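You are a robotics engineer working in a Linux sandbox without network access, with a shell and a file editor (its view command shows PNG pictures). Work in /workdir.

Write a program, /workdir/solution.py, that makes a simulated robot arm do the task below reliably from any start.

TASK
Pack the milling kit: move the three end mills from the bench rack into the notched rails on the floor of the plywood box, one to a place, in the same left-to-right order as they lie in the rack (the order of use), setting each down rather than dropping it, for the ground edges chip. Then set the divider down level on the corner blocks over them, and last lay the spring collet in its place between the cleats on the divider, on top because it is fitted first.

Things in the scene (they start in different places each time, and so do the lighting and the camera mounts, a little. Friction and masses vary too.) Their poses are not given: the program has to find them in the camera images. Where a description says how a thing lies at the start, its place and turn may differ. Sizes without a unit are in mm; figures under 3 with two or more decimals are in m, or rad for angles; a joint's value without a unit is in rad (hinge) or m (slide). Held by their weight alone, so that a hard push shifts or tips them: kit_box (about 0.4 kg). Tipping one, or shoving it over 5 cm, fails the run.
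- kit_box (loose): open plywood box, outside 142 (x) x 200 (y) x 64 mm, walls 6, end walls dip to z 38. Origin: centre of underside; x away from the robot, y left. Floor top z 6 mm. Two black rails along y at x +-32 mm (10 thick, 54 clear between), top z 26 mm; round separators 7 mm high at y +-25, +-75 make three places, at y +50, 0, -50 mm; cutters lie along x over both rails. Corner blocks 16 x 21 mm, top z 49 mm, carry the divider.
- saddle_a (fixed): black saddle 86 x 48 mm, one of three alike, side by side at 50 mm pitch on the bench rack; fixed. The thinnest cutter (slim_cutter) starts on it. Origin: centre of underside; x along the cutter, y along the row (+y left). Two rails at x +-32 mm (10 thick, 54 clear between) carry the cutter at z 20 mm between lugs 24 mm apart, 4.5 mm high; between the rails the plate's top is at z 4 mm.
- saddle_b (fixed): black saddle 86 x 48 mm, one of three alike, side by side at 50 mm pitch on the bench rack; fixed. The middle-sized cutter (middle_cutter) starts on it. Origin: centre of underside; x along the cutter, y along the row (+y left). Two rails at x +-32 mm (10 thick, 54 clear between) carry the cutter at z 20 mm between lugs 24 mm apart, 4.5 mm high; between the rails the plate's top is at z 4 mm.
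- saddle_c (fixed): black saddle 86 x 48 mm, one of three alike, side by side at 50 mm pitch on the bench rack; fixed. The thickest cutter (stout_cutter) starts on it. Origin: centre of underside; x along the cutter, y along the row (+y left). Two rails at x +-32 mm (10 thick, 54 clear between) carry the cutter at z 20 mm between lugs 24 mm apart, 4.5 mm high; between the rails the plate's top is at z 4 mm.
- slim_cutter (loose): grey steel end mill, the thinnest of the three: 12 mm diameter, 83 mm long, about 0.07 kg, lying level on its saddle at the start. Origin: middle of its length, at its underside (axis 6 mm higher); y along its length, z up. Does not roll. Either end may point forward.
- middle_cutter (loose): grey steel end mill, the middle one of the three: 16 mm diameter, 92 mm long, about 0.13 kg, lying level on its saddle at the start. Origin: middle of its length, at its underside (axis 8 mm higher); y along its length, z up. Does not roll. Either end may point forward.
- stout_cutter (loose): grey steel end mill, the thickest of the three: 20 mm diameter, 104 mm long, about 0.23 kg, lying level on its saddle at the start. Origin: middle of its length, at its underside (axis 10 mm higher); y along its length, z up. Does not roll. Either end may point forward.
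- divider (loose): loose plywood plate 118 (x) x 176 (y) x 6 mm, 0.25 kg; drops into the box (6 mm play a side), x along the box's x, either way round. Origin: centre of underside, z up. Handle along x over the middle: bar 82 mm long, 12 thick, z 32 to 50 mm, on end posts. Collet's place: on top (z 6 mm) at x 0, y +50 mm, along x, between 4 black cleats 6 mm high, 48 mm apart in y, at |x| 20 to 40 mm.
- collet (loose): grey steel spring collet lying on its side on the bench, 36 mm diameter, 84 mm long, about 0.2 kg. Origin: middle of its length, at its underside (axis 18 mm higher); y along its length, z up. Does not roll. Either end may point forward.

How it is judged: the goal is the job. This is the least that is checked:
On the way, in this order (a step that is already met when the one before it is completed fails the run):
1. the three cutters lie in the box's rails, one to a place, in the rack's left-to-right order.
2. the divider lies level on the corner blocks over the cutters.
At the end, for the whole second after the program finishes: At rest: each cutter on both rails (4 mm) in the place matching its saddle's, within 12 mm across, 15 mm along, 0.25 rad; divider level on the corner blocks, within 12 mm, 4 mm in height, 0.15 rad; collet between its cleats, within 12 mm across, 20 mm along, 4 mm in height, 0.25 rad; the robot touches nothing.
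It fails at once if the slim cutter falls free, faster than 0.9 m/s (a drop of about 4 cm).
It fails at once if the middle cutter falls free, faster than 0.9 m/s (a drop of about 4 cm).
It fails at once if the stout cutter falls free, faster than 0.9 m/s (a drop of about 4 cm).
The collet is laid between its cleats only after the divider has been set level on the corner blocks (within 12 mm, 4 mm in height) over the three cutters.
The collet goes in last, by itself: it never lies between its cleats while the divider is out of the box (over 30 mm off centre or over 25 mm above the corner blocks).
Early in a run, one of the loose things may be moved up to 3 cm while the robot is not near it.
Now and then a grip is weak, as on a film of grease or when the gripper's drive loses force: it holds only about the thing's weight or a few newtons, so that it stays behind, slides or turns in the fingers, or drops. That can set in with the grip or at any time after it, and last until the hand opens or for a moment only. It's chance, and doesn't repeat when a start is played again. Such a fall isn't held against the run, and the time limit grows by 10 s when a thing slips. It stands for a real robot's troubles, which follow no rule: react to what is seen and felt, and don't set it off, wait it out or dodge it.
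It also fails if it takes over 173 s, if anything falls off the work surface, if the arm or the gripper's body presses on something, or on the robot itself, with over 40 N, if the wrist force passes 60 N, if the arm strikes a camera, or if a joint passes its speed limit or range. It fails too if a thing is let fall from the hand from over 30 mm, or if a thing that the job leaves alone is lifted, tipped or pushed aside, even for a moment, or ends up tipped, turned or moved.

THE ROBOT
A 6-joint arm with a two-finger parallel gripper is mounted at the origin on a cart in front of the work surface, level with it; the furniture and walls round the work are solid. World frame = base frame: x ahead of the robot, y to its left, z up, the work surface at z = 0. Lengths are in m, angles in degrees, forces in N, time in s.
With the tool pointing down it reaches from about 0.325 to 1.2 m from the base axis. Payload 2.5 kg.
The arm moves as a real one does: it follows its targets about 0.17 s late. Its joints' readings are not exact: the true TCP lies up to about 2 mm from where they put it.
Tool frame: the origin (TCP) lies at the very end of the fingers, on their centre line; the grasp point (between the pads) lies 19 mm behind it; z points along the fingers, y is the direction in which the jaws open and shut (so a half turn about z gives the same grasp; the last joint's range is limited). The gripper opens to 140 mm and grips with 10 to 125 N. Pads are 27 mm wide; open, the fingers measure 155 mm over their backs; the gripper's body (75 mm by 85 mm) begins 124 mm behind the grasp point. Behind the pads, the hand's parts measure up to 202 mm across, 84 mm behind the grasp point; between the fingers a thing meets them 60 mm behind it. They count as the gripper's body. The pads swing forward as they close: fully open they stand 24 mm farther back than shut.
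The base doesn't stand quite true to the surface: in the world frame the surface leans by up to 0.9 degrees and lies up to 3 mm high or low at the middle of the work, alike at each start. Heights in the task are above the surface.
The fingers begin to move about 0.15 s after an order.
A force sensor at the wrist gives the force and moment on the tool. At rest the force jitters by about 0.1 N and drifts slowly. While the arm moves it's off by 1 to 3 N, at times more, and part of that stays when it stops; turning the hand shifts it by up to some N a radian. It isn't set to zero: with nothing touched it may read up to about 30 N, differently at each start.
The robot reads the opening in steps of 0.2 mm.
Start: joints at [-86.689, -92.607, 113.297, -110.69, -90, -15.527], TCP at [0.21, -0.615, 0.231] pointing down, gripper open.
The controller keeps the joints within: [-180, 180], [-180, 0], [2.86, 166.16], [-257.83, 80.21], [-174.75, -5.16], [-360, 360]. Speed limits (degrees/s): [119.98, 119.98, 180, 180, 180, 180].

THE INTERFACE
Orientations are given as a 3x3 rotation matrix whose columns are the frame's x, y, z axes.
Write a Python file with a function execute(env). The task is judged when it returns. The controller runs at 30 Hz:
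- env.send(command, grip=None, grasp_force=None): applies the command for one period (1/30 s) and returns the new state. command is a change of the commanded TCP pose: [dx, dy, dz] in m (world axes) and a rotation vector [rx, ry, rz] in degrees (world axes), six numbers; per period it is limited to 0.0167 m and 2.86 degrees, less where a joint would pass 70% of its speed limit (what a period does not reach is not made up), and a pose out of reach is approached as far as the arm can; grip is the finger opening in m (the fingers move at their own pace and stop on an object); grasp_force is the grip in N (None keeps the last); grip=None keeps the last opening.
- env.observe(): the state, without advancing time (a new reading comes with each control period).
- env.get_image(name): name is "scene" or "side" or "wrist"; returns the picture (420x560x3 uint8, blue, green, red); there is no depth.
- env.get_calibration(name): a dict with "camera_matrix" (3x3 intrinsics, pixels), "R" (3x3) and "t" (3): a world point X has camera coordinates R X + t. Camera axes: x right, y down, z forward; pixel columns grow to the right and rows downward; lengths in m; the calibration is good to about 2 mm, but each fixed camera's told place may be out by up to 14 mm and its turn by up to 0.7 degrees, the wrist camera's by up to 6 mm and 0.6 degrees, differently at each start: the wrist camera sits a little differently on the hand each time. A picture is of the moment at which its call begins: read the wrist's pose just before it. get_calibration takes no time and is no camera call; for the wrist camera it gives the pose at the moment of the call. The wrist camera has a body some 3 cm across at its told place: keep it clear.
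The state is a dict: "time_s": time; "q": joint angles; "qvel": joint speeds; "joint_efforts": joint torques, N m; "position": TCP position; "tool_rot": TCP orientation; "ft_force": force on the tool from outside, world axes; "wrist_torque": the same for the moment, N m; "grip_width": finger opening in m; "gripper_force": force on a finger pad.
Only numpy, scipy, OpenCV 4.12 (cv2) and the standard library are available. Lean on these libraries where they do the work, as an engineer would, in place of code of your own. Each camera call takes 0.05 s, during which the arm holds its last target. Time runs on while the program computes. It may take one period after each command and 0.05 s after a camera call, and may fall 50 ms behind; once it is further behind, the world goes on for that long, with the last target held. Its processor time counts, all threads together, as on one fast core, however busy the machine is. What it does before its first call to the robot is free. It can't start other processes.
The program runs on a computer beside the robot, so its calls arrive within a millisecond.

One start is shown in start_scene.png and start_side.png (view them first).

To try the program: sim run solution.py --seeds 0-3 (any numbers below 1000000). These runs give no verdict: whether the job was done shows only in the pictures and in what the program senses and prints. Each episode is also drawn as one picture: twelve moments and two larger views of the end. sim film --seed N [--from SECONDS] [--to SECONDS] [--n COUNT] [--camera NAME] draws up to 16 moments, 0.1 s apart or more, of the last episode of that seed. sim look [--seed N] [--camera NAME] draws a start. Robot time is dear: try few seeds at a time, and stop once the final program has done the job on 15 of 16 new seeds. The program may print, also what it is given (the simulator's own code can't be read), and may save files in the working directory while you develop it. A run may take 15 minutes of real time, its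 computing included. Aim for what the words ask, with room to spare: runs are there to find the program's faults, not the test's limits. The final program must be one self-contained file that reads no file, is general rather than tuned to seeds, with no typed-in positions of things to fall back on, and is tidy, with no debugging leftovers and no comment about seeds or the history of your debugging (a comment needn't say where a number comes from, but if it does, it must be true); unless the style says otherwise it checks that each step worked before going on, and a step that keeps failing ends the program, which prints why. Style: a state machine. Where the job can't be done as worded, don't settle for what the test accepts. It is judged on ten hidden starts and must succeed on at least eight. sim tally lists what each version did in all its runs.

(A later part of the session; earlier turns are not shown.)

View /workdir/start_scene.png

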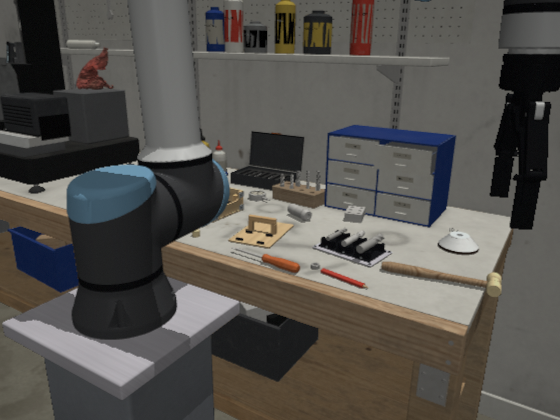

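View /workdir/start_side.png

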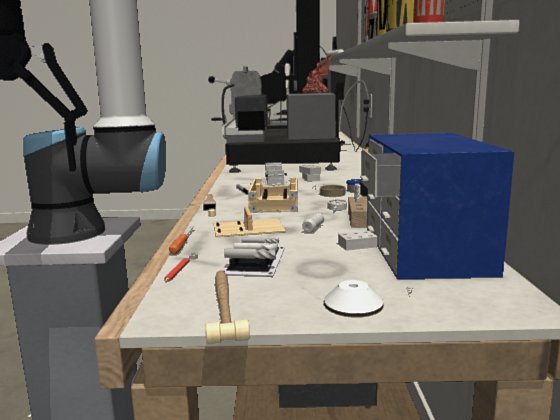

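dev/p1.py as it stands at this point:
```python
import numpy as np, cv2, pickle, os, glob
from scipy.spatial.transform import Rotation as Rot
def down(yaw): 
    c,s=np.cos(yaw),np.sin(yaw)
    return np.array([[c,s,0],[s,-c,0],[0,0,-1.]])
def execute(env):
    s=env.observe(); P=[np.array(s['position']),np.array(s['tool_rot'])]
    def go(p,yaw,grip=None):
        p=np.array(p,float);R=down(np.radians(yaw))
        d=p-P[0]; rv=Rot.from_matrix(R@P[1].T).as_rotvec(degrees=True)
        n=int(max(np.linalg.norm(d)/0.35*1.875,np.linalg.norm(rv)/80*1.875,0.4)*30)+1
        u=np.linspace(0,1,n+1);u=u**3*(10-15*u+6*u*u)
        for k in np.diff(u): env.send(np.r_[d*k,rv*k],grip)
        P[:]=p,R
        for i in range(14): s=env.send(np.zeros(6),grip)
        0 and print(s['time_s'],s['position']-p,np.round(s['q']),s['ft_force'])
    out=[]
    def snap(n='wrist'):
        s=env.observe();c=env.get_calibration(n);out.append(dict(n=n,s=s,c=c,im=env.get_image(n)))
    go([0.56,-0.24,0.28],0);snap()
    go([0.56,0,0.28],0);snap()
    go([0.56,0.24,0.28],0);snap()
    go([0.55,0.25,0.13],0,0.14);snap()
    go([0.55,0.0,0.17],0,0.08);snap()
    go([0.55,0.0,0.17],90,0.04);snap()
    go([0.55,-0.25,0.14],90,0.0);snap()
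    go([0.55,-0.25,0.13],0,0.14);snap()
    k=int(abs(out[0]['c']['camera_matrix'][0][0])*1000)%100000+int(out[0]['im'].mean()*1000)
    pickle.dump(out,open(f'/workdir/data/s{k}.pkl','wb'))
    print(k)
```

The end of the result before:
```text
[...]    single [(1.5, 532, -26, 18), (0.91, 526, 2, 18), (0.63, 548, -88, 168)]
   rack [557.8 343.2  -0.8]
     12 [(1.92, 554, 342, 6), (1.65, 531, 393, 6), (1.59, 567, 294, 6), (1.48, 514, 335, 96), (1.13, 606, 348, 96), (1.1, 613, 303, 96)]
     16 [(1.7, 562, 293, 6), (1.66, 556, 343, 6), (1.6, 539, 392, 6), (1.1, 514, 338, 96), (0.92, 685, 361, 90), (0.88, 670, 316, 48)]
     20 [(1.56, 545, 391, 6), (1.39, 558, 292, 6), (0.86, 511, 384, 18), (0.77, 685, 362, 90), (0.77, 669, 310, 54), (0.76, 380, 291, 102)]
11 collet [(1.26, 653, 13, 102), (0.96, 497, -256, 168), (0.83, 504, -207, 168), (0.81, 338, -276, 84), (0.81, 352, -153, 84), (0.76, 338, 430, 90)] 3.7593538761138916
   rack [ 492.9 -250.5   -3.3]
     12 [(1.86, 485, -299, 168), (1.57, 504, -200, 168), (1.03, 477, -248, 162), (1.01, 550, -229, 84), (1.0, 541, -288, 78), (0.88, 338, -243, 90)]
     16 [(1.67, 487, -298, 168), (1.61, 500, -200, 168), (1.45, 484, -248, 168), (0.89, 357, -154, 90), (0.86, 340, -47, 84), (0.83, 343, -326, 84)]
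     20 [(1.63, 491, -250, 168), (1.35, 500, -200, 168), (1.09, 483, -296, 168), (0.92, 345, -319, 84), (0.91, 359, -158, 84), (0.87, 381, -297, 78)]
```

```bash
cd /workdir; cat > solution.py <<'E'
"""Pack the milling kit: three cutters, the divider over them, the collet on top.

Everything is measured with the wrist camera, whose mount is first corrected against the
fingertips. A thing is spotted by template matching in rectified pictures; the box, rack and
divider are then refined by fitting their outlines. Things are set down by touch.

The state machine (class Packer):

    SURVEY -> CHOOSE -> LOCATE -> PICK -> CARRY -> PLACE -> CHECK -> CHOOSE ... -> DONE

A step that goes wrong raises Setback, which leads through RECOVER back to LOCATE. Too many
setbacks with one thing end the program in FAILED, with the reason printed.

Poses are 4x4 matrices in metres; shapes and templates are written in millimetres.
"""
import itertools
from dataclasses import dataclass
from enum import Enum, auto

import cv2
import numpy as np
from scipy.ndimage import map_coordinates
from scipy.optimize import least_squares
from scipy.spatial.transform import Rotation

MM = 1e-3
SIDES = (-1, 1)
RATE = 30

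FULL_OPEN = 0.140
GRIP_FORCE = 25.0
LIGHT_GRIP = 10.0
SPEED = 0.36                # peak, m/s
TURN_SPEED = 80.0           # peak, degrees/s
TOUCH_SPEED = 0.015
TOUCH_FORCE = 4.0
BUMP_FORCE = 15.0

WORK_X = (0.36, 0.74)       # the part of the bench that is searched
WORK_Y = (-0.48, 0.48)
CAMERA_MAX_X = 0.74         # keeps a low camera clear of the furniture at the back
SURVEY_Z = 0.28
LOOK_Z = 0.13
MAX_SETBACKS = 5


# ---------------------------------------------------------------- geometry

def frame(position=(0, 0, 0), yaw=0.0, rot=None):
    pose = np.eye(4)
    pose[:3, :3] = cv2.Rodrigues(np.array([0.0, 0.0, yaw]))[0] if rot is None else rot
    pose[:3, 3] = position
    return pose


def nudged(pose, step):
    """The pose shifted by step[:3] and turned in place by the rotation vector step[3:]."""
    turn = cv2.Rodrigues(np.array(step[3:], float))[0]
    return frame(pose[:3, 3] + step[:3], rot=turn @ pose[:3, :3])


def raised(pose, height):
    return frame((0, 0, height)) @ pose


def at_height(pose, z):
    return raised(pose, z - pose[2, 3])


def pitched(pose, angle):
    return pose @ frame(rot=cv2.Rodrigues(np.array([0.0, angle, 0.0]))[0])


def apply(pose, points):
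    return np.asarray(points) @ pose[:3, :3].T + pose[:3, 3]


def yaw_of(pose):
    return np.arctan2(pose[1, 0], pose[0, 0])


def tilt_of(pose):
    return np.arccos(min(1.0, abs(pose[2, 2])))


def misfit(pose, goal):
    """Distances along, across and above the goal, and the turn from it, either way round."""
    relative = np.linalg.inv(goal) @ pose
    return np.abs([*relative[:3, 3], (yaw_of(relative) + np.pi / 2) % np.pi - np.pi / 2])


HALF_TURN = frame(yaw=np.pi)
POINT_DOWN = frame(rot=np.diag([1.0, -1.0, -1.0]))


def pad_setback(opening):
    """How far behind the TCP the fingertips stand at this opening."""
    return 24 * MM * (opening / FULL_OPEN) ** 2


# ---------------------------------------------------------------- what things look like

def block(xs, ys, zs):
    return np.array(list(itertools.product(xs, ys, zs))) * MM


# Shapes: convex parts, grouped by the picture channel in which their outline shows.
BOX_WALLS = {"wood": [block((-71, 71), (-100, 100), (0, 38))]
             + [block((65 * s, 71 * s), (-100, 100), (0, 64)) for s in SIDES]
             + [block((49 * s, 71 * s), (94 * t, 100 * t), (0, 64)) for s in SIDES for t in SIDES]}
BOX_SHAPE = {**BOX_WALLS,
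             "dark": [block((27 * s, 37 * s), (-80, 80), (6, 26)) for s in SIDES]
             + [block((27 * s, 37 * s), (y - 5, y + 5), (26, 31))
                for s in SIDES for y in (-75, -25, 25, 75)]}
CLEATS = {"dark": [block((20 * s, 40 * s), (50 + 24 * t, 50 + 30 * t), (6, 12))
                   for s in SIDES for t in SIDES]}
DIVIDER_SHAPE = {**CLEATS, "wood": [block((-59, 59), (-88, 88), (0, 6)),
                                    block((-41, 41), (-6, 6), (6, 50))]}
RACK_SHAPE = {"dark": [block((-43, 43), (-74, 74), (0, 4))]
              + [block((27 * s, 37 * s), (y - 20, y + 20), (4, 22))
                 for s in SIDES for y in (-50, 0, 50)]}

PLACES_Y = (0.050, 0.0, -0.050)     # left to right, in the rack and in the box alike
SADDLE_TOP, RAIL_TOP, BLOCK_TOP, BOX_TOP = 0.020, 0.026, 0.049, 0.064
PLATE, HANDLE_MIDDLE, HANDLE_TOP, CLEATS_Y = 0.006, 0.041, 0.050, 0.050


class Template:
    """Weighted rectangles (map, x, y, size in x, size in y, weight) on a plane of a thing."""

    def __init__(self, maps, height, patches):
        self.maps, self.plane, self.patches = maps, frame((0, 0, height)), patches

    def kernel(self, pixel):
        reach = np.max([(abs(x) + a / 2, abs(y) + b / 2) for _, x, y, a, b, _ in self.patches], 0)
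        nx, ny = (reach / pixel).astype(int) + 1
        xs, ys = np.arange(-nx, nx + 1) * pixel, np.arange(-ny, ny + 1) * pixel
        kernel = np.zeros((len(ys), len(xs), 1 + max(p[0] for p in self.patches)), np.float32)
        for index, x, y, a, b, weight in self.patches:
            cover = np.outer(np.clip((b / 2 - abs(ys - y)) / pixel + 0.5, 0, 1),
                             np.clip((a / 2 - abs(xs - x)) / pixel + 0.5, 0, 1))
            kernel[..., index] += cover * weight / cover.sum()
        return kernel


WOOD, BLACK = range(2)
EDGE, GRAIN, SHADING, NOT_STEEL = range(4)


def colour_maps(view, warp, _pixel):
    """Where a rectified picture shows wood and where black; and where it shows anything."""
    wood, black, seen = cv2.split(warp(view.colours))
    return cv2.merge([wood * seen, black * seen]), seen


def rod_maps(view, warp, pixel):
    """How much a rectified picture looks like a steel cylinder lying along its x axis."""
    dark, hue, not_steel, seen = cv2.split(warp(view.tones))
    seen = cv2.erode(seen, None)
    dark_x, dark_y, hue_x, hue_y = [cv2.Sobel(image, -1, dx, 1 - dx, scale=gain / 8 / pixel)
                                    for image, gain in ((dark, 1), (hue, 2)) for dx in (1, 0)]
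    along, across = dark_x ** 2 + hue_x ** 2, dark_y ** 2 + hue_y ** 2
    total, parallel = along + across, (across - along) * seen
    return cv2.merge([parallel / (total + 0.02 ** 2), parallel / (total + 0.005 ** 2),
                      seen * dark_y / np.sqrt(total + 0.005 ** 2), seen * not_steel]), seen


def rod_template(width, length):
    """Two straight edges that stop at two ends, with grey darkening towards them."""
    patches = [(GRAIN, 0, 0, length - 4, width - 4, 0.3),
               (NOT_STEEL, 0, 0, length - 4, width - 4, -1.5)]
    for s in SIDES:
        patches += [(EDGE, 0, s * width / 2, length - 4, 2.5, 0.45),
                    (EDGE, s * length / 2, 0, 3, width - 4, -0.2),
                    (SHADING, 0, s * width * 0.27, length - 6, width * 0.22, 0.35 * s)]
        patches += [(EDGE, s * (length / 2 + 10), t * width / 2, 14, 3, -0.08) for t in SIDES]
    return Template(rod_maps, 0.0, patches)


BOX_TEMPLATE = Template(colour_maps, RAIL_TOP, [(WOOD, 0, 0, 50, 170, 1)] + [
    patch for s in SIDES for patch in ((WOOD, 53 * s, 0, 20, 140, 0.5),
                                       (BLACK, 32 * s, 0, 10, 156, 1),
                                       (WOOD, 0, 115 * s, 120, 16, -0.3))])
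DIVIDER_TEMPLATE = Template(colour_maps, PLATE, [
    (WOOD, 0, 0, 116, 174, 2), (BLACK, 0, -40, 100, 80, -3)] + [
    patch for s in SIDES for patch in ((WOOD, 66 * s, 0, 10, 174, -0.3),
                                       (WOOD, 0, 95 * s, 116, 10, -0.3),
                                       (BLACK, 30 * s, 23, 20, 7, 0.3),
                                       (BLACK, 30 * s, 77, 20, 7, 0.3))])
RACK_TEMPLATE = Template(colour_maps, 0.015, [(WOOD, 0, 0, 86, 148, -1)] + [
    (BLACK, 0, y, 70, 10, -0.3) for y in (-50, 0, 50)] + [
    patch for s in SIDES for patch in ((BLACK, 0, 25 * s, 76, 22, 0.6),
                                       (BLACK, 0, 68 * s, 76, 10, 0.4),
                                       (BLACK, 0, 84 * s, 80, 8, -0.3),
                                       (BLACK, 52 * s, 0, 8, 150, -0.4))])


# ---------------------------------------------------------------- vision

class View:
    """One wrist picture, its channels and the camera's pose."""

    def __init__(self, image, matrix, tool, mount, opening):
        self.matrix, self.tool, self.opening = matrix, tool, opening
        smooth = cv2.GaussianBlur(image.astype(np.float32), (0, 0), 0.8)
        blue, green, red = cv2.split(smooth)
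        warm, grey = (green + red) / 2, (blue + green + red) / 3
        upper = np.s_[:230:4, ::4]
        level = float(np.percentile(grey[upper], 70))
        tint = float(np.percentile((warm[upper] + 4) / (blue[upper] + 4), 12))
        hue = np.log((warm + 8) / (blue + 8) / tint)
        dark = -np.log(grey / level + 0.05)
        self.channels = {"wood": (warm - tint * blue) * (4 / level), "dark": dark,
                         "grey": grey / level}
        self.hue = hue
        self.set_mount(mount)

    def set_mount(self, mount):
        self.projection = self.matrix @ np.linalg.inv(self.tool @ mount)[:3]
        self.seen = self.clear_of_hand()
        dark = self.channels["dark"]
        wood = np.clip((self.hue - 0.17) / 0.15, 0, 1)
        black = np.clip((dark - 0.6) / 0.4, 0, 1) * (1 - wood)
        not_steel = np.maximum(wood, np.clip((dark - 1.1) / 0.4, 0, 1))
        self.colours = cv2.merge([cv2.blur(wood, (3, 3)), cv2.blur(black, (3, 3)), self.seen])
        self.tones = cv2.merge([dark, self.hue, not_steel, self.seen])

    def project(self, points):
        rays = points @ self.projection[:, :3].T + self.projection[:, 3]
        return rays[:, :2] / rays[:, 2:]

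    def clear_of_hand(self):
        tips = [(15 * MM, s * self.opening / 2, -pad_setback(self.opening)) for s in SIDES]
        (left, top), (right, _) = self.project(apply(self.tool, tips)).astype(int)
        seen = np.zeros(self.hue.shape, np.float32)
        seen[2:top - 2, 2:-2] = 1
        seen[2:top + 110, left + 5:right - 5] = 1
        return seen


def spot(views, template, guesses, radius, pixel, allowed=None):
    """Slide a template about each guessed pose, in its own plane. Returns (score, pose)."""
    kernel, steps, size = template.kernel(pixel), int(radius / pixel / MM), pixel * MM
    nx, ny = kernel.shape[1] // 2 + steps, kernel.shape[0] // 2 + steps
    grid = np.array([[size, 0, -nx * size], [0, size, -ny * size], [0, 0, 0], [0, 0, 1]])
    slide = np.arange(-steps, steps + 1) * size
    shifts = np.dstack([*np.meshgrid(slide, slide), np.zeros((len(slide), len(slide)))])
    best = (-np.inf, guesses[0])
    for guess in guesses:
        total, count = 0, 0
        for view in views:
            homography = view.projection @ guess @ template.plane @ grid
            maps, seen = template.maps(view, lambda image, h=homography: cv2.warpPerspective(
                image, h, (2 * nx + 1, 2 * ny + 1),
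                flags=cv2.INTER_LINEAR | cv2.WARP_INVERSE_MAP), pixel)
            total, count = total + maps, count + seen
        scores = cv2.matchTemplate(total / np.maximum(count, 1)[..., None], kernel, cv2.TM_CCORR)
        if allowed is not None:
            scores[~allowed(apply(guess, shifts))] = -np.inf
        peak = np.unravel_index(scores.argmax(), scores.shape)
        if scores[peak] > best[0]:
            best = (float(scores[peak]), guess @ frame(shifts[peak]))
    return best


def turns(pose, span, step):
    """The pose turned about the vertical by up to span degrees either way."""
    return [nudged(pose, (0, 0, 0, 0, 0, np.radians(angle)))
            for angle in np.arange(-span, span + step / 2, step)]


def outline(view, parts, pose, spacing=5):
    """Points on the joint outline of convex parts, with their outward normals in the picture."""
    points, normals, owners, hulls = [], [], [], []
    for index, corners in enumerate(parts):
        pixels = view.project(apply(pose, corners))
        start = cv2.convexHull(pixels.astype(np.float32), returnPoints=False)[:, 0]
        end = np.roll(start, -1)
        sides = pixels[end] - pixels[start]
        lengths = np.linalg.norm(sides, axis=1)
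        outward = np.c_[sides[:, 1], -sides[:, 0]] / lengths[:, None]
        hulls.append((outward, (outward * pixels[start]).sum(1)))
        marks = np.r_[0, np.cumsum(lengths)]
        along = np.arange(spacing / 2, marks[-1], spacing)
        side = np.searchsorted(marks, along) - 1
        share = ((along - marks[side]) / lengths[side])[:, None]
        points.append(corners[start[side]] * (1 - share) + corners[end[side]] * share)
        normals.append(outward[side])
        owners.append(np.full(len(side), index))
    points, normals, owners = map(np.concatenate, (points, normals, owners))
    pixels = view.project(apply(pose, points))
    keep = map_coordinates(view.seen, pixels.T[::-1], order=0) > 0
    for index, (outward, offsets) in enumerate(hulls):
        keep &= (owners == index) | (((pixels + normals) @ outward.T - offsets).max(1) > 0)
    return points[keep], normals[keep]


def find_edges(channel, pixels, normals, reach):
    """The steepest outward fall of a channel along each normal, and whether there is one."""
    offsets = np.arange(-reach - 1, reach + 1.01, 0.5)
    lines = pixels[:, None] + offsets[None, :, None] * normals[:, None]
    profile = map_coordinates(channel, [lines[..., 1], lines[..., 0]], order=1, mode="nearest")
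    fall = profile[:, :-2] - profile[:, 2:]
    rows, peak = np.arange(len(pixels)), fall.argmax(1)
    inner = peak.clip(1, fall.shape[1] - 2)
    before, top, after = (fall[rows, inner + k] for k in (-1, 0, 1))
    shift = offsets[inner + 1] + 0.25 * (before - after) / np.minimum(before - 2 * top + after, -1e-6)
    return pixels + shift[:, None] * normals, (peak == inner) & (top > 0.08)


def fit_outline(views, shape, guess, height_spread=0.005, tilt_spread=0.001, reaches=(10, 5, 2.5)):
    """Refine a pose on the pictures' edges. Returns (share of the outline found, pose)."""
    spread = np.array([0.05, 0.05, height_spread, tilt_spread, tilt_spread, 0.3])
    step = np.zeros(6)
    for reach in reaches:
        pose, matches, expected = nudged(guess, step), [], 0
        for view, (channel, parts) in itertools.product(views, shape.items()):
            points, normals = outline(view, parts, pose)
            edges, found = find_edges(view.channels[channel], view.project(apply(pose, points)),
                                      normals, reach)
            matches.append((view, points[found], normals[found], edges[found]))
            expected += len(points)

        def gaps(trial, matches=matches):
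            moved = nudged(guess, trial)
            return np.concatenate([((view.project(apply(moved, points)) - edges) * normals).sum(1)
                                   for view, points, normals, edges in matches] + [trial / spread])

        def loss(squares):
            robust = np.array([np.log1p(squares), 1 / (1 + squares), -1 / (1 + squares) ** 2])
            robust[:, -6:] = squares[-6:], np.ones(6), np.zeros(6)
            return robust

        result = least_squares(gaps, step, loss=loss, f_scale=reach / 4, x_scale="jac", max_nfev=12)
        step = result.x
    return (np.abs(result.fun[:-6]) < 1.2).sum() / max(expected, 1), nudged(guess, step)


def calibrate_mount(views, told):
    """Shift and roll the camera's told mount until the open fingertips fit the pictures."""
    view = views[0]
    fingers = -np.max([v.channels["grey"] for v in views], axis=0)
    half, z = view.opening / 2, -pad_setback(view.opening)
    ends = [(13.5 * MM, s * (half + y * MM), z) for s in SIDES for y in np.linspace(2, 5.5, 8)]
    faces = [(x * MM, s * half, z) for s in SIDES for x in np.linspace(-10, 10, 12)]
    points = np.array(ends + faces)
    normals = np.array([(0.0, -1.0)] * len(ends) + [(-np.sign(p[1]), 0.0) for p in faces])

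    def project(trial):
        rays = apply(np.linalg.inv(nudged(told, (*trial[:3], 0, 0, trial[3]))), points)
        rays = rays @ view.matrix.T
        return rays[:, :2] / rays[:, 2:]

    # Start from the whole-picture shift at which the most edge contrast lines up.
    def contrast(shift):
        inside, outside = (map_coordinates(fingers, (project(np.zeros(4)) + shift + k * normals).T[::-1],
                                           order=1) for k in (-3, 3))
        return (inside - outside).sum()

    shift = np.array(max(itertools.product(range(-24, 25, 2), repeat=2), key=contrast))
    step = np.zeros(4)
    for reach in (8, 4, 2.5):
        edges, found = find_edges(fingers, project(step) + shift, normals, reach)
        result = least_squares(
            lambda trial: np.r_[((project(trial) - edges) * normals).sum(1)[found], trial / 0.02],
            step, loss="soft_l1", x_scale="jac")
        step, shift = result.x, 0
    if found.mean() < 0.7 or np.abs(step[:3]).max() > 0.012:
        raise Setback("the fingertips do not show where they should")
    return nudged(told, (*step[:3], 0, 0, step[3]))


# ---------------------------------------------------------------- the arm

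class Setback(Exception):
    """A step did not work."""


class Arm:
    """Smooth moves, guarded moves and the gripper. Watches a held thing all the time."""

    def __init__(self, env):
        self.env = env
        self.state = env.observe()
        self.target = self.pose
        self.opening, self.force = FULL_OPEN, GRIP_FORCE
        self.held_width = None
        told = env.get_calibration("wrist")
        self.matrix = np.array(told["camera_matrix"])
        self.mount = np.linalg.inv(frame(told["t"], rot=told["R"]) @ self.pose)

    @property
    def pose(self):
        return frame(self.state["position"], rot=self.state["tool_rot"])

    @property
    def width(self):
        return self.state["grip_width"]

    @property
    def load(self):
        return np.array(self.state["ft_force"])

    def send(self, step=np.zeros(6)):
        self.state = self.env.send(np.r_[step[:3], np.degrees(step[3:])], self.opening, self.force)
        self.target = nudged(self.target, step)
        if self.held_width is not None and self.width < self.held_width - 5 * MM:
            self.held_width = None
            raise Setback("it slipped out of the fingers")

    def wait(self, seconds):
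        for _ in range(round(seconds * RATE)):
            self.send()

    def way_to(self, goal):
        turn = Rotation.from_matrix(goal[:3, :3] @ self.target[:3, :3].T).as_rotvec()
        return np.r_[goal[:3, 3] - self.target[:3, 3], turn]

    def move(self, goal, speed=SPEED, guarded=False):
        way, start = self.way_to(goal), self.load
        distance = np.linalg.norm(way[:3])
        if distance < 0.1 * MM and np.linalg.norm(way[3:]) < 1e-3:
            return
        seconds = max(np.pi / 2 * distance / speed, 2.2 * np.sqrt(distance), 0.2,
                      np.pi / 2 * np.degrees(np.linalg.norm(way[3:])) / TURN_SPEED)
        progress = (1 - np.cos(np.linspace(0, np.pi, int(seconds * RATE) + 2))) / 2
        for share in np.diff(progress):
            self.send(way * share)
            if guarded and np.linalg.norm(self.load - start) > BUMP_FORCE:
                self.halt()
                raise Setback("bumped into something")

    def travel(self, goal, height):
        """Go to the goal, passing no lower than the height on the way."""
        if self.target[2, 3] < height - 2 * MM:
            self.move(at_height(self.target, height))
        self.move(at_height(goal, max(height, goal[2, 3])))
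        self.move(goal)

    def halt(self):
        """Pull the target back to where the lagging arm is now."""
        here = self.pose
        for _ in range(8):
            way = self.way_to(here)
            self.send(way * min(1.0, 0.010 / max(np.linalg.norm(way[:3]), 1e-9),
                                0.03 / max(np.linalg.norm(way[3:]), 1e-9)))

    def feel(self, goal, limit=TOUCH_FORCE, speed=TOUCH_SPEED):
        """Creep to the goal until something pushes back. Returns whether something did."""
        self.wait(0.25)
        way, start = self.way_to(goal), self.load
        count = int(np.linalg.norm(way[:3]) / speed * RATE) + 1
        for tick in range(count + 6):
            self.send(way / count * (tick < count))
            if self.load[2] - start[2] > limit:
                self.halt()
                return True
        return False

    def set_fingers(self, opening, force=GRIP_FORCE):
        """Order an opening and wait until the fingers have stopped."""
        self.opening, self.force, self.held_width = opening, force, None
        widths = []
        while len(widths) < 3 * RATE and (len(widths) < 10 or np.ptp(widths[-5:]) > 0.3 * MM):
            self.send()
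            widths.append(self.width)

    def look(self):
        self.wait(0.3)
        for _ in range(2 * RATE):
            if self.held_width is not None or abs(self.width - self.opening) < MM:
                break
            self.send()
        self.state = self.env.observe()
        return View(self.env.get_image("wrist"), self.matrix, self.pose, self.mount, self.width)


# ---------------------------------------------------------------- the job

@dataclass(eq=False)
class Thing:
    """A thing to pack. A rod's pose is at the middle of its axis, with x along it."""
    name: str
    width: float                    # between the fingers
    template: Template
    length: float = 0.0
    place_y: float = 0.0
    pose: np.ndarray = None
    strayed: bool = False           # it may lie anywhere near its pose, and not level
    packed: bool = False
    setbacks: int = 0


def rod(name, diameter, length, seen_diameter=None):
    return Thing(name, diameter * MM, rod_template(seen_diameter or diameter, length), length * MM)


class State(Enum):
    SURVEY = auto()
    CHOOSE = auto()
    LOCATE = auto()
    PICK = auto()
    CARRY = auto()
    PLACE = auto()
    CHECK = auto()
    RECOVER = auto()
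    DONE = auto()
    FAILED = auto()


class Packer:
    """The state machine: one method for each state, which returns the next state."""

    def __init__(self, env):
        self.arm = Arm(env)
        self.cutters = [rod("slim cutter", 12, 83), rod("middle cutter", 16, 92),
                        rod("stout cutter", 20, 104)]
        self.divider = Thing("divider", 12 * MM, DIVIDER_TEMPLATE)
        self.collet = rod("collet", 36, 84, seen_diameter=31)
        self.box = self.rack = self.thing = self.in_hand = self.trouble = None
        self.bench_points, self.survey_views = [], []

    def run(self):
        steps = {State.SURVEY: self.survey, State.CHOOSE: self.choose, State.LOCATE: self.locate,
                 State.PICK: self.pick, State.CARRY: self.carry, State.PLACE: self.place,
                 State.CHECK: self.check, State.RECOVER: self.recover}
        state = State.SURVEY
        while state in steps:
            try:
                state = steps[state]()
            except Setback as setback:
                state = self.note(state, setback)
        self.report("the kit is packed" if state is State.DONE else f"giving up: {self.trouble}")

    def report(self, text):
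        print(f"{self.arm.state['time_s']:6.1f} s  {text}")

    def note(self, state, setback):
        self.trouble = f"{state.name} {self.thing.name if self.thing else 'the bench'}: {setback}"
        self.report(self.trouble)
        if self.thing is None:
            return State.FAILED
        self.thing.setbacks += 1
        return State.FAILED if self.thing.setbacks > MAX_SETBACKS else State.RECOVER

    # ------------------------------------------------------------ states

    def survey(self):
        """Photograph the bench, calibrate the camera, find the box, rack and divider."""
        arm, middle = self.arm, frame((np.mean(WORK_X), 0, 0))
        views = self.survey_views
        for y in (-0.29, 0.0, 0.29):
            arm.move(frame((middle[0, 3], y, SURVEY_Z)) @ POINT_DOWN)
            views.append(arm.look())
        arm.mount = calibrate_mount(views, arm.mount)
        for view in views:
            view.set_mount(arm.mount)
        found = []
        for name, template, span, least in (("box", BOX_TEMPLATE, 40, 2.0),
                                            ("rack", RACK_TEMPLATE, 40, 0.6),
                                            ("divider", DIVIDER_TEMPLATE, 180, 1.2)):
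            score, pose = spot(views, template, turns(middle, span, 8), WORK_Y[1], 5)
            if score < least:
                raise Setback(f"no {name} in sight")
            found.append(pose)
        self.box, self.rack, self.divider.pose = found
        return State.CHOOSE

    def choose(self):
        if self.cutters[0].pose is None:
            self.read_rack()
        waiting = [t for t in (*self.cutters, self.divider, self.collet) if not t.packed]
        if not waiting:
            return State.DONE
        self.thing = waiting[0]
        return State.LOCATE

    def locate(self):
        if self.thing is self.divider:
            self.locate_divider()
        else:
            self.locate_rod(self.thing)
        return State.PICK

    def pick(self):
        arm, thing = self.arm, self.thing
        grip, depth, opening = self.plan_grip(thing)
        hand = grip @ POINT_DOWN @ frame((0, 0, depth + pad_setback(thing.width)))
        arm.opening = opening
        arm.travel(hand @ frame((0, 0, -0.075)), self.clear_height(hand) + 0.02)
        arm.set_fingers(opening) if abs(arm.width - opening) > 3 * MM else None
        slow_from = 0.075 if thing.strayed else 0.006
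        arm.move(hand @ frame((0, 0, -slow_from)), 0.12, guarded=True)
        if arm.feel(hand, speed=2 * TOUCH_SPEED):
            swing = pad_setback(opening) - pad_setback(thing.width)
            arm.move(arm.target @ frame((0, 0, -swing - MM)))
            if (np.linalg.inv(grip) @ arm.target)[2, 3] > 0:
                raise Setback("the fingers met something on the way down")
        arm.set_fingers(0.0)
        if abs(arm.width - thing.width) > max(3 * MM, 0.2 * thing.width):
            raise Setback(f"the fingers closed to {arm.width / MM:.0f} mm")
        arm.held_width = arm.width
        # The jaws centre the thing and square it to themselves.
        x, _, z = (np.linalg.inv(arm.pose) @ grip)[:3, 3]
        self.in_hand = frame((x, 0, z)) @ POINT_DOWN @ np.linalg.inv(grip) @ thing.pose
        return State.CARRY

    def carry(self):
        """Bring the thing over its place, taking a fresh look at the box on the way."""
        arm, thing = self.arm, self.thing
        hand = self.hand_at_place()
        height = self.clear_height(hand) + (0.055 if thing is self.divider else 0.025)
        arm.move(raised(arm.target, 0.015), 0.06)
        if thing in self.cutters:
            arm.travel(at_height(self.view_pose(self.box, 0.065), LOOK_Z - 0.02), height)
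            self.find_box([arm.look()])
            hand = self.hand_at_place()
        arm.travel(at_height(hand, height), height)
        return State.PLACE

    def place(self):
        arm, thing = self.arm, self.thing
        hand = self.hand_at_place()
        arm.look()
        arm.move(raised(hand, 0.030 if thing is self.divider else 0.018), 0.12, guarded=True)
        if not arm.feel(raised(hand, -0.008)):
            raise Setback("felt nothing under it")
        early = arm.pose[2, 3] - hand[2, 3]
        self.report(f"{thing.name} touched down {early / MM:+.1f} mm from the expected height")
        arm.set_fingers(arm.held_width + 0.014)
        thing.pose, thing.strayed, self.in_hand = self.place_of(thing), False, None
        arm.move(at_height(arm.target, self.clear_height(hand) + 0.01), 0.2)
        return State.CHECK

    def check(self):
        """See that what has been packed lies where it should."""
        thing = self.thing
        views = self.look_at(self.box)
        self.find_box(views)
        if thing is self.divider:
            self.check_divider(views)
        elif thing is self.collet:
            self.check_divider(views)
            self.check_rod(views, thing)
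        else:
            for cutter in [thing] + [c for c in self.cutters if c.packed]:
                self.check_rod(views, cutter)
        self.report(f"{thing.name} is packed")
        return State.CHOOSE

    def recover(self):
        arm, thing = self.arm, self.thing
        if self.in_hand is not None:
            thing.pose = arm.pose @ self.in_hand
        arm.halt()
        arm.set_fingers(thing.width + 0.02)
        self.in_hand, thing.strayed = None, True
        arm.move(at_height(arm.target, max(arm.target[2, 3], LOOK_Z)), 0.2)
        return State.CHOOSE

    # ------------------------------------------------------------ where things go

    def bench_z(self, pose):
        """The bench's height under a pose, from a plane through the heights measured so far."""
        x, y, z = np.array(self.bench_points or [(*pose[:2, 3], 0.0)]).T
        rows = np.c_[np.ones(len(z)), x - pose[0, 3], y - pose[1, 3]]
        return np.linalg.solve(rows.T @ rows + np.diag([0, 0.02, 0.02]), rows.T @ z)[0]

    def place_of(self, thing):
        if thing is self.divider:
            ways = [raised(self.box, BLOCK_TOP) @ turn for turn in (np.eye(4), HALF_TURN)]
            return max(ways, key=lambda way: way[:3, 0] @ thing.pose[:3, 0])
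        if thing is self.collet:
            return self.divider.pose @ frame((0, CLEATS_Y, PLATE + thing.width / 2))
        return self.box @ frame((0, thing.place_y, RAIL_TOP + thing.width / 2))

    def hand_at_place(self):
        """The hand's pose with the held thing in its place, by the shorter turn."""
        place = self.place_of(self.thing)
        ways = [place @ turn @ np.linalg.inv(self.in_hand) for turn in (np.eye(4), HALF_TURN)]
        return max(ways, key=lambda way: way[0, 0])

    def clear_height(self, pose):
        """The height of the tallest thing in the kit."""
        return self.bench_z(pose) + (BLOCK_TOP + HANDLE_TOP if self.divider.packed else BOX_TOP)

    def plan_grip(self, thing):
        """The gripped spot's frame, how far past it the fingertips reach, and the opening."""
        if thing is self.divider:
            grip, depth = thing.pose @ frame((0, 0, HANDLE_MIDDLE)), 0.019
        else:
            grip = thing.pose
            depth = np.clip(grip[2, 3] - self.bench_z(grip) - 4 * MM, 5 * MM, 15 * MM)
        ways = sorted((grip, grip @ HALF_TURN), key=lambda way: -way[0, 0])
        camera_x = apply(ways[0] @ POINT_DOWN, self.arm.mount[:3, 3])[0]
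        return ways[int(camera_x > CAMERA_MAX_X)], depth, thing.width + 0.022

    # ------------------------------------------------------------ looking

    @staticmethod
    def view_pose(pose, back=0.03, height=LOOK_Z):
        """A hand pose from which the camera sees the given spot beyond the fingers."""
        x = np.clip(pose[0, 3] - back, WORK_X[0], WORK_X[1] - 0.06)
        return frame((x, pose[1, 3], height)) @ POINT_DOWN

    def look_at(self, pose, height=LOOK_Z, stereo=False):
        """One picture of a spot, or two from either side of its x axis."""
        self.arm.opening = FULL_OPEN
        views = []
        for side in SIDES if stereo else (0,):
            hand = self.view_pose(pose @ frame((0, 0.045 * side, 0)), height=height)
            self.arm.travel(hand, self.clear_height(pose) + 0.02)
            views.append(self.arm.look())
        return views

    def find_box(self, views):
        covered = self.divider.packed or (self.thing is self.divider and self.divider.pose[2, 3] > 0.02)
        if covered:
            share, pose = fit_outline(views, BOX_WALLS, self.box, 1e-4, reaches=(20, 10, 5, 2.5))
        else:
            _, pose = spot(views, BOX_TEMPLATE, turns(self.box, 20, 4), 0.05, 3)
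            share, pose = fit_outline(views, BOX_SHAPE, pose)
        if share < 0.35:
            raise Setback("cannot make out the box")
        self.box = pose
        if not covered:
            self.bench_points.append(pose[:3, 3])

    def read_rack(self):
        """Tell which cutter lies on which saddle, and so which place it goes to."""
        views = self.look_at(self.rack)
        _, rack = spot(views, RACK_TEMPLATE, turns(self.rack, 9, 3), 0.02, 2)
        _, self.rack = fit_outline(views, RACK_SHAPE, rack)
        seen = {}
        for cutter, y in itertools.product(self.cutters, PLACES_Y):
            saddle = self.rack @ frame((0, y, SADDLE_TOP + cutter.width / 2))
            seen[cutter, y] = spot(views, cutter.template, turns(saddle, 4, 2), 0.012, 1)
        order = max(itertools.permutations(PLACES_Y),
                    key=lambda ys: sum(seen[pair][0] for pair in zip(self.cutters, ys)))
        for cutter, y in zip(self.cutters, order):
            cutter.place_y, cutter.pose = y, seen[cutter, y][1]
        self.cutters.sort(key=lambda c: np.linalg.norm(c.pose[:2, 3] - self.box[:2, 3]))

    def locate_divider(self):
        divider = self.divider
        views = self.look_at(divider.pose, LOOK_Z + 0.04)
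        _, pose = spot(views, DIVIDER_TEMPLATE, turns(divider.pose, 24, 4), 0.05, 3)
        share, divider.pose = fit_outline(views, DIVIDER_SHAPE, pose)
        if share < 0.4:
            raise Setback("cannot make it out")
        self.bench_points.append(divider.pose[:3, 3])

    def locate_rod(self, thing):
        if thing.pose is None:
            middle = frame((np.mean(WORK_X), 0, thing.width / 2))
            _, pose = spot(self.survey_views, thing.template, turns(middle, 90, 7.5), WORK_Y[1], 3,
                           self.open_bench)
            thing.pose = at_height(pose, self.bench_z(pose) + thing.width / 2)
        views = self.look_at(thing.pose)
        _, pose = spot(views, thing.template, turns(thing.pose, 30, 6), 0.035, 1.5)
        score, thing.pose = spot(views, thing.template, turns(pose, 4.5, 1.5), 0.006, 1)
        if score < 0.9:
            raise Setback("cannot make it out")

    def open_bench(self, points):
        free = ((points[..., 0] > WORK_X[0]) & (points[..., 0] < WORK_X[1])
                & (points[..., 1] > WORK_Y[0]) & (points[..., 1] < WORK_Y[1]))
        for pose, half in ((self.box, (0.075, 0.105)), (self.rack, (0.06, 0.09))):
            free &= (np.abs(apply(np.linalg.inv(pose), points)[..., :2]) > half).any(-1)
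        return free

    def check_rod(self, views, thing):
        place = self.place_of(thing)
        score, pose = spot(views, thing.template, turns(place, 15, 3), 0.018, 1)
        along, across, _, turn = misfit(pose, place)
        self.report(f"DBG {thing.name} score {score:.2f} along {along / MM:.1f} across {across / MM:.1f} turn {turn:.2f}")
        thing.pose, thing.packed = pose, True

    def check_divider(self, views):
        divider = self.divider
        place = self.place_of(divider)
        score, pose = spot(views, DIVIDER_TEMPLATE, [w for t in (place, place @ HALF_TURN) for w in turns(t, 6, 3)], 0.015, 1.5)
        share, pose = fit_outline(views, CLEATS, pose, reaches=(5, 3, 2.5))
        self.report(f"DBG divider {score:.2f} {share:.2f} {misfit(pose, place) * 1e3}")
        divider.pose, divider.packed = at_height(pose, place[2, 3]), True


def execute(env):
    Packer(env).run()
E
cat > dev/wrap.py <<'E'

# ---- development wrapper
import pickle, time as _t, os as _os
_exec=execute
_spot,_fit=spot,fit_outline
LOG=[]
def spot(views,template,guesses,radius,pixel,allowed=None):
    r=_spot(views,template,guesses,radius,pixel,allowed);LOG.append(f"{_E.t:6.1f} spot n{len(guesses)} r{radius} px{pixel} -> {r[0]:.2f} {np.round(r[1][:3,3]*1e3,1)} yaw {np.degrees(yaw_of(r[1])):.1f} tilt {np.degrees(tilt_of(r[1])):.1f}");return r
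def fit_outline(*a,**k):
    r=_fit(*a,**k);LOG.append(f"{_E.t:6.1f} fit -> {r[0]:.2f} {np.round(r[1][:3,3]*1e3,1)} yaw {np.degrees(yaw_of(r[1])):.1f} tilt {np.degrees(tilt_of(r[1])):.1f}");return r
class _Env:
    def __init__(s,e): s.e=e;s.tr=[];s.im=[];s.t=0
    def send(s,c,g=None,f=None):
        r=s.e.send(c,g,f);s.t=r['time_s'];s.tr.append([r['time_s'],*r['position'],*r['ft_force'],*r['wrist_torque'],r['grip_width'],r['gripper_force'],g,f,c[2]]);return r
    def observe(s): return s.e.observe()
    def get_calibration(s,n): return s.e.get_calibration(n)
    def get_image(s,n):
        st=s.e.observe();c=s.e.get_calibration(n);im=s.e.get_image(n);s.im.append(dict(n=n,s=st,c=c,im=im,mount=s.P.arm.mount,in_hand=s.P.in_hand,thing=s.P.thing and s.P.thing.name));return im
def execute(env):
    global _E
    _E=_Env(env);P=Packer(_E);_E.P=P
    rep=P.report
    P.report=lambda t:(LOG.append(f"{_E.t:6.1f} ** {t}"),rep(t))
    if 'hook' in globals(): hook(P,env)
    try: P.run()
    finally:
        k='%05d'%(int(_E.im[0]['im'].mean()*1000)%100000)
        k+='_%d'%len([f for f in _os.listdir('/workdir/data') if f.startswith('r'+k) and f.endswith('pkl')])
        pickle.dump(dict(tr=np.array(_E.tr,float),im=_E.im,box=P.box,rack=P.rack,mount=P.arm.mount),open(f'/workdir/data/r{k}.pkl','wb'));open(f'/workdir/data/r{k}.log','w').write('\n'.join(LOG)+'\n');print('log r'+k)
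E
cat > dev/go.sh <<'E'
cd /workdir; cat solution.py dev/wrap.py $2 > dev/run.py; sim run dev/run.py --seeds $1
E
cat > dev/show.py <<'E'
import pickle,sys,cv2,numpy as np
d=pickle.load(open('/workdir/data/'+sys.argv[1]+'.pkl','rb'))['im']
a,b=(float(sys.argv[2]),float(sys.argv[3])) if len(sys.argv)>2 else (0,999)
ims=[cv2.putText(v['im'].copy(),'%d %.1f'%(i,v['s']['time_s']),(5,20),0,.7,(0,0,255),2) for i,v in enumerate(d) if a<=v['s']['time_s']<=b]
n=3 if len(ims)<10 else 4 if len(ims)<17 else 5
while len(ims)%n: ims.append(0*ims[0])
m=np.vstack([np.hstack(ims[i:i+n]) for i in range(0,len(ims),n)])
f=min(1,1900/m.shape[1]);cv2.imwrite('/workdir/pics/v.png',cv2.resize(m,None,fx=f,fy=f,interpolation=cv2.INTER_AREA))
E
bash dev/go.sh 11; cat data/r*.log
```

```text
seed 11: ran (80.49 s, 1.02 s of it while the program computed)
  peaks (forces smoothed over 0.04 s; joint_speed as a share of its limit): {'wrist_N': 26.96, 'joint_speed': 0.58}
  printed:
      19.7 s  middle cutter touched down -2.8 mm from the expected height
      21.8 s  DBG middle cutter score 1.55 along 1.0 across 2.0 turn 0.00
      21.8 s  middle cutter is packed
      34.3 s  stout cutter touched down -2.6 mm from the expected height
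      36.3 s  DBG stout cutter score 1.76 along 2.0 across 1.0 turn 0.00
      36.3 s  DBG middle cutter score 1.55 along 1.0 across 2.0 turn 0.00
      36.3 s  stout cutter is packed
      49.5 s  slim cutter touched down -2.7 mm from the expected height
      51.6 s  DBG slim cutter score 1.73 along 2.0 across 0.0 turn 0.00
      51.6 s  DBG middle cutter score 1.54 along 1.0 across 2.0 turn 0.00
      51.6 s  DBG stout cutter score 1.76 along 2.0 across 1.0 turn 0.00
      51.6 s  slim cutter is packed
      63.0 s  divider touched down -0.4 mm from the expected height
      64.8 s  DBG divider 1.99 0.71 [2.28731056 1.66533281 9.51709007 4.55860976]
      64.8 s  divider is packed
      77.1 s  collet touched down -2.0 mm from the expected height
      79.1 s  DBG divider 1.68 0.73 [2.21321772 1.62792774 9.21513648 3.36117826]
      79.1 s  DBG collet score 1.62 along 2.0 across 2.0 turn 0.00
      79.1 s  collet is packed
      79.1 s  the kit is packed
    log r20931_0
seed 11 drawn, picture: /workdir/pics/film_8_11.png
1 run
   5.6 spot n11 r0.48 px5 -> 3.41 [526.2 225.5   0. ] yaw -8.0 tilt 0.0
   5.6 spot n11 r0.48 px5 -> 1.54 [ 494.  -254.7    0. ] yaw -8.0 tilt 0.0
   5.6 spot n46 r0.48 px5 -> 2.39 [467.3 -21.5   0. ] yaw 84.0 tilt 0.0
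   8.8 spot n7 r0.02 px2 -> 1.69 [ 494.8 -250.8    0. ] yaw -11.0 tilt 0.0
   8.8 fit -> 0.81 [ 492.9 -251.1   -3.5] yaw -10.5 tilt 0.0
   8.8 spot n5 r0.012 px1 -> 1.59 [ 505.9 -198.7   22.5] yaw -12.5 tilt 0.0
   8.8 spot n5 r0.012 px1 -> 1.25 [ 489.6 -247.4   22.5] yaw -10.5 tilt 0.0
   8.8 spot n5 r0.012 px1 -> 1.84 [ 483.8 -300.3   22.5] yaw -12.5 tilt 0.0
   8.8 spot n5 r0.012 px1 -> 1.57 [ 501.4 -199.8   24.5] yaw -10.5 tilt 0.0
   8.8 spot n5 r0.012 px1 -> 1.48 [ 481.5 -246.4   24.5] yaw -8.5 tilt 0.0
   8.8 spot n5 r0.012 px1 -> 1.57 [ 482.8 -300.1   24.5] yaw -12.5 tilt 0.0
   8.8 spot n5 r0.012 px1 -> 1.25 [ 504.2 -201.3   26.5] yaw -10.5 tilt 0.0
   8.8 spot n5 r0.012 px1 -> 1.57 [ 487.2 -249.    26.5] yaw -10.5 tilt 0.0
   8.8 spot n5 r0.012 px1 -> 0.79 [ 476.3 -296.8   26.5] yaw -10.5 tilt 0.0
   9.7 spot n11 r0.035 px1.5 -> 1.60 [ 501.4 -199.8   24.5] yaw -10.5 tilt 0.0
   9.7 spot n7 r0.006 px1 -> 1.61 [ 501.3 -200.8   24.5] yaw -9.0 tilt 0.0
  15.8 spot n11 r0.05 px3 -> 3.47 [526.2 225.5   0. ] yaw -4.0 tilt 0.0
  15.8 fit -> 0.88 [524.3 226.7  -6.2] yaw -4.0 tilt 0.0
  19.7 ** middle cutter touched down -2.8 mm from the expected height
  21.8 spot n11 r0.05 px3 -> 3.29 [524.1 223.7  -6.2] yaw -4.0 tilt 0.0
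  21.8 fit -> 0.86 [524.2 226.3  -6.6] yaw -4.1 tilt 0.1
  21.8 spot n11 r0.018 px1 -> 1.55 [526.8 278.3  27.4] yaw -4.1 tilt 0.1
  21.8 ** DBG middle cutter score 1.55 along 1.0 across 2.0 turn 0.00
  21.8 ** middle cutter is packed
  24.2 spot n11 r0.035 px1.5 -> 1.59 [ 487.2 -249.    26.5] yaw -10.5 tilt 0.0
  24.2 spot n7 r0.006 px1 -> 1.58 [ 487.2 -249.    26.5] yaw -10.5 tilt 0.0
  30.5 spot n11 r0.05 px3 -> 3.11 [524.2 226.3  -6.6] yaw -4.1 tilt 0.1
  30.5 fit -> 0.81 [524.4 226.7  -6.3] yaw -4.1 tilt 0.1
  34.3 ** stout cutter touched down -2.6 mm from the expected height
  36.3 spot n11 r0.05 px3 -> 2.83 [524.2 223.7  -6.3] yaw -4.1 tilt 0.1
  36.3 fit -> 0.83 [524.2 226.4  -6.4] yaw -4.1 tilt 0.1
  36.3 spot n11 r0.018 px1 -> 1.76 [526.2 227.3  29.6] yaw -4.1 tilt 0.1
  36.3 ** DBG stout cutter score 1.76 along 2.0 across 1.0 turn 0.00
  36.3 spot n11 r0.018 px1 -> 1.55 [526.8 278.4  27.5] yaw -4.1 tilt 0.1
  36.3 ** DBG middle cutter score 1.55 along 1.0 across 2.0 turn 0.00
  36.3 ** stout cutter is packed
  39.0 spot n11 r0.035 px1.5 -> 1.81 [ 485.6 -299.1   22.5] yaw -12.5 tilt 0.0
  39.0 spot n7 r0.006 px1 -> 1.79 [ 483.4 -299.7   22.5] yaw -12.5 tilt 0.0
  45.6 spot n11 r0.05 px3 -> 2.92 [524.2 226.4  -6.4] yaw -4.1 tilt 0.1
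  45.6 fit -> 0.81 [524.4 226.7  -6.2] yaw -4.0 tilt 0.1
  49.5 ** slim cutter touched down -2.7 mm from the expected height
  51.6 spot n11 r0.05 px3 -> 2.60 [524.2 223.7  -6.2] yaw -4.0 tilt 0.1
  51.6 fit -> 0.80 [524.2 226.4  -6.5] yaw -4.1 tilt 0.2
  51.6 spot n11 r0.018 px1 -> 1.73 [522.6 176.4  25.5] yaw -4.1 tilt 0.2
  51.6 ** DBG slim cutter score 1.73 along 2.0 across 0.0 turn 0.00
  51.6 spot n11 r0.018 px1 -> 1.54 [526.8 278.4  27.4] yaw -4.1 tilt 0.2
  51.6 ** DBG middle cutter score 1.54 along 1.0 across 2.0 turn 0.00
  51.6 spot n11 r0.018 px1 -> 1.76 [526.2 227.3  29.5] yaw -4.1 tilt 0.2
  51.6 ** DBG stout cutter score 1.76 along 2.0 across 1.0 turn 0.00
  51.6 ** slim cutter is packed
  53.1 spot n13 r0.05 px3 -> 2.79 [467.6 -18.5   0. ] yaw 84.0 tilt 0.0
  53.1 fit -> 0.92 [467.  -18.5  -7.7] yaw 84.5 tilt 0.0
  63.0 ** divider touched down -0.4 mm from the expected height
  64.8 fit -> 0.94 [524.2 226.4  -6.5] yaw -4.1 tilt 0.2
  64.8 spot n10 r0.015 px1.5 -> 1.99 [525.7 226.3  42.5] yaw -4.1 tilt 0.2
  64.8 fit -> 0.71 [526.3 224.6  52. ] yaw -3.8 tilt 0.2
  64.8 ** DBG divider 1.99 0.71 [2.28731056 1.66533281 9.51709007 4.55860976]
  64.8 ** divider is packed
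  64.8 spot n25 r0.48 px3 -> 1.14 [657.1  14.1  18. ] yaw -82.5 tilt 0.0
  67.0 spot n11 r0.035 px1.5 -> 1.52 [653.1  11.6  10.9] yaw -76.5 tilt 0.0
  67.0 spot n7 r0.006 px1 -> 1.57 [653.1  11.6  10.9] yaw -78.0 tilt 0.0
  77.1 ** collet touched down -2.0 mm from the expected height
  79.1 fit -> 0.92 [524.2 226.3  -6.5] yaw -4.1 tilt 0.2
  79.1 spot n10 r0.015 px1.5 -> 1.68 [525.7 226.2  42.5] yaw -4.1 tilt 0.2
  79.1 fit -> 0.73 [526.3 224.5  51.7] yaw -3.9 tilt 0.2
  79.1 ** DBG divider 1.68 0.73 [2.21321772 1.62792774 9.21513648 3.36117826]
  79.1 spot n11 r0.018 px1 -> 1.62 [531.7 276.3  66.4] yaw -3.9 tilt 0.2
  79.1 ** DBG collet score 1.62 along 2.0 across 2.0 turn 0.00
  79.1 ** collet is packed
  79.1 ** the kit is packed
```

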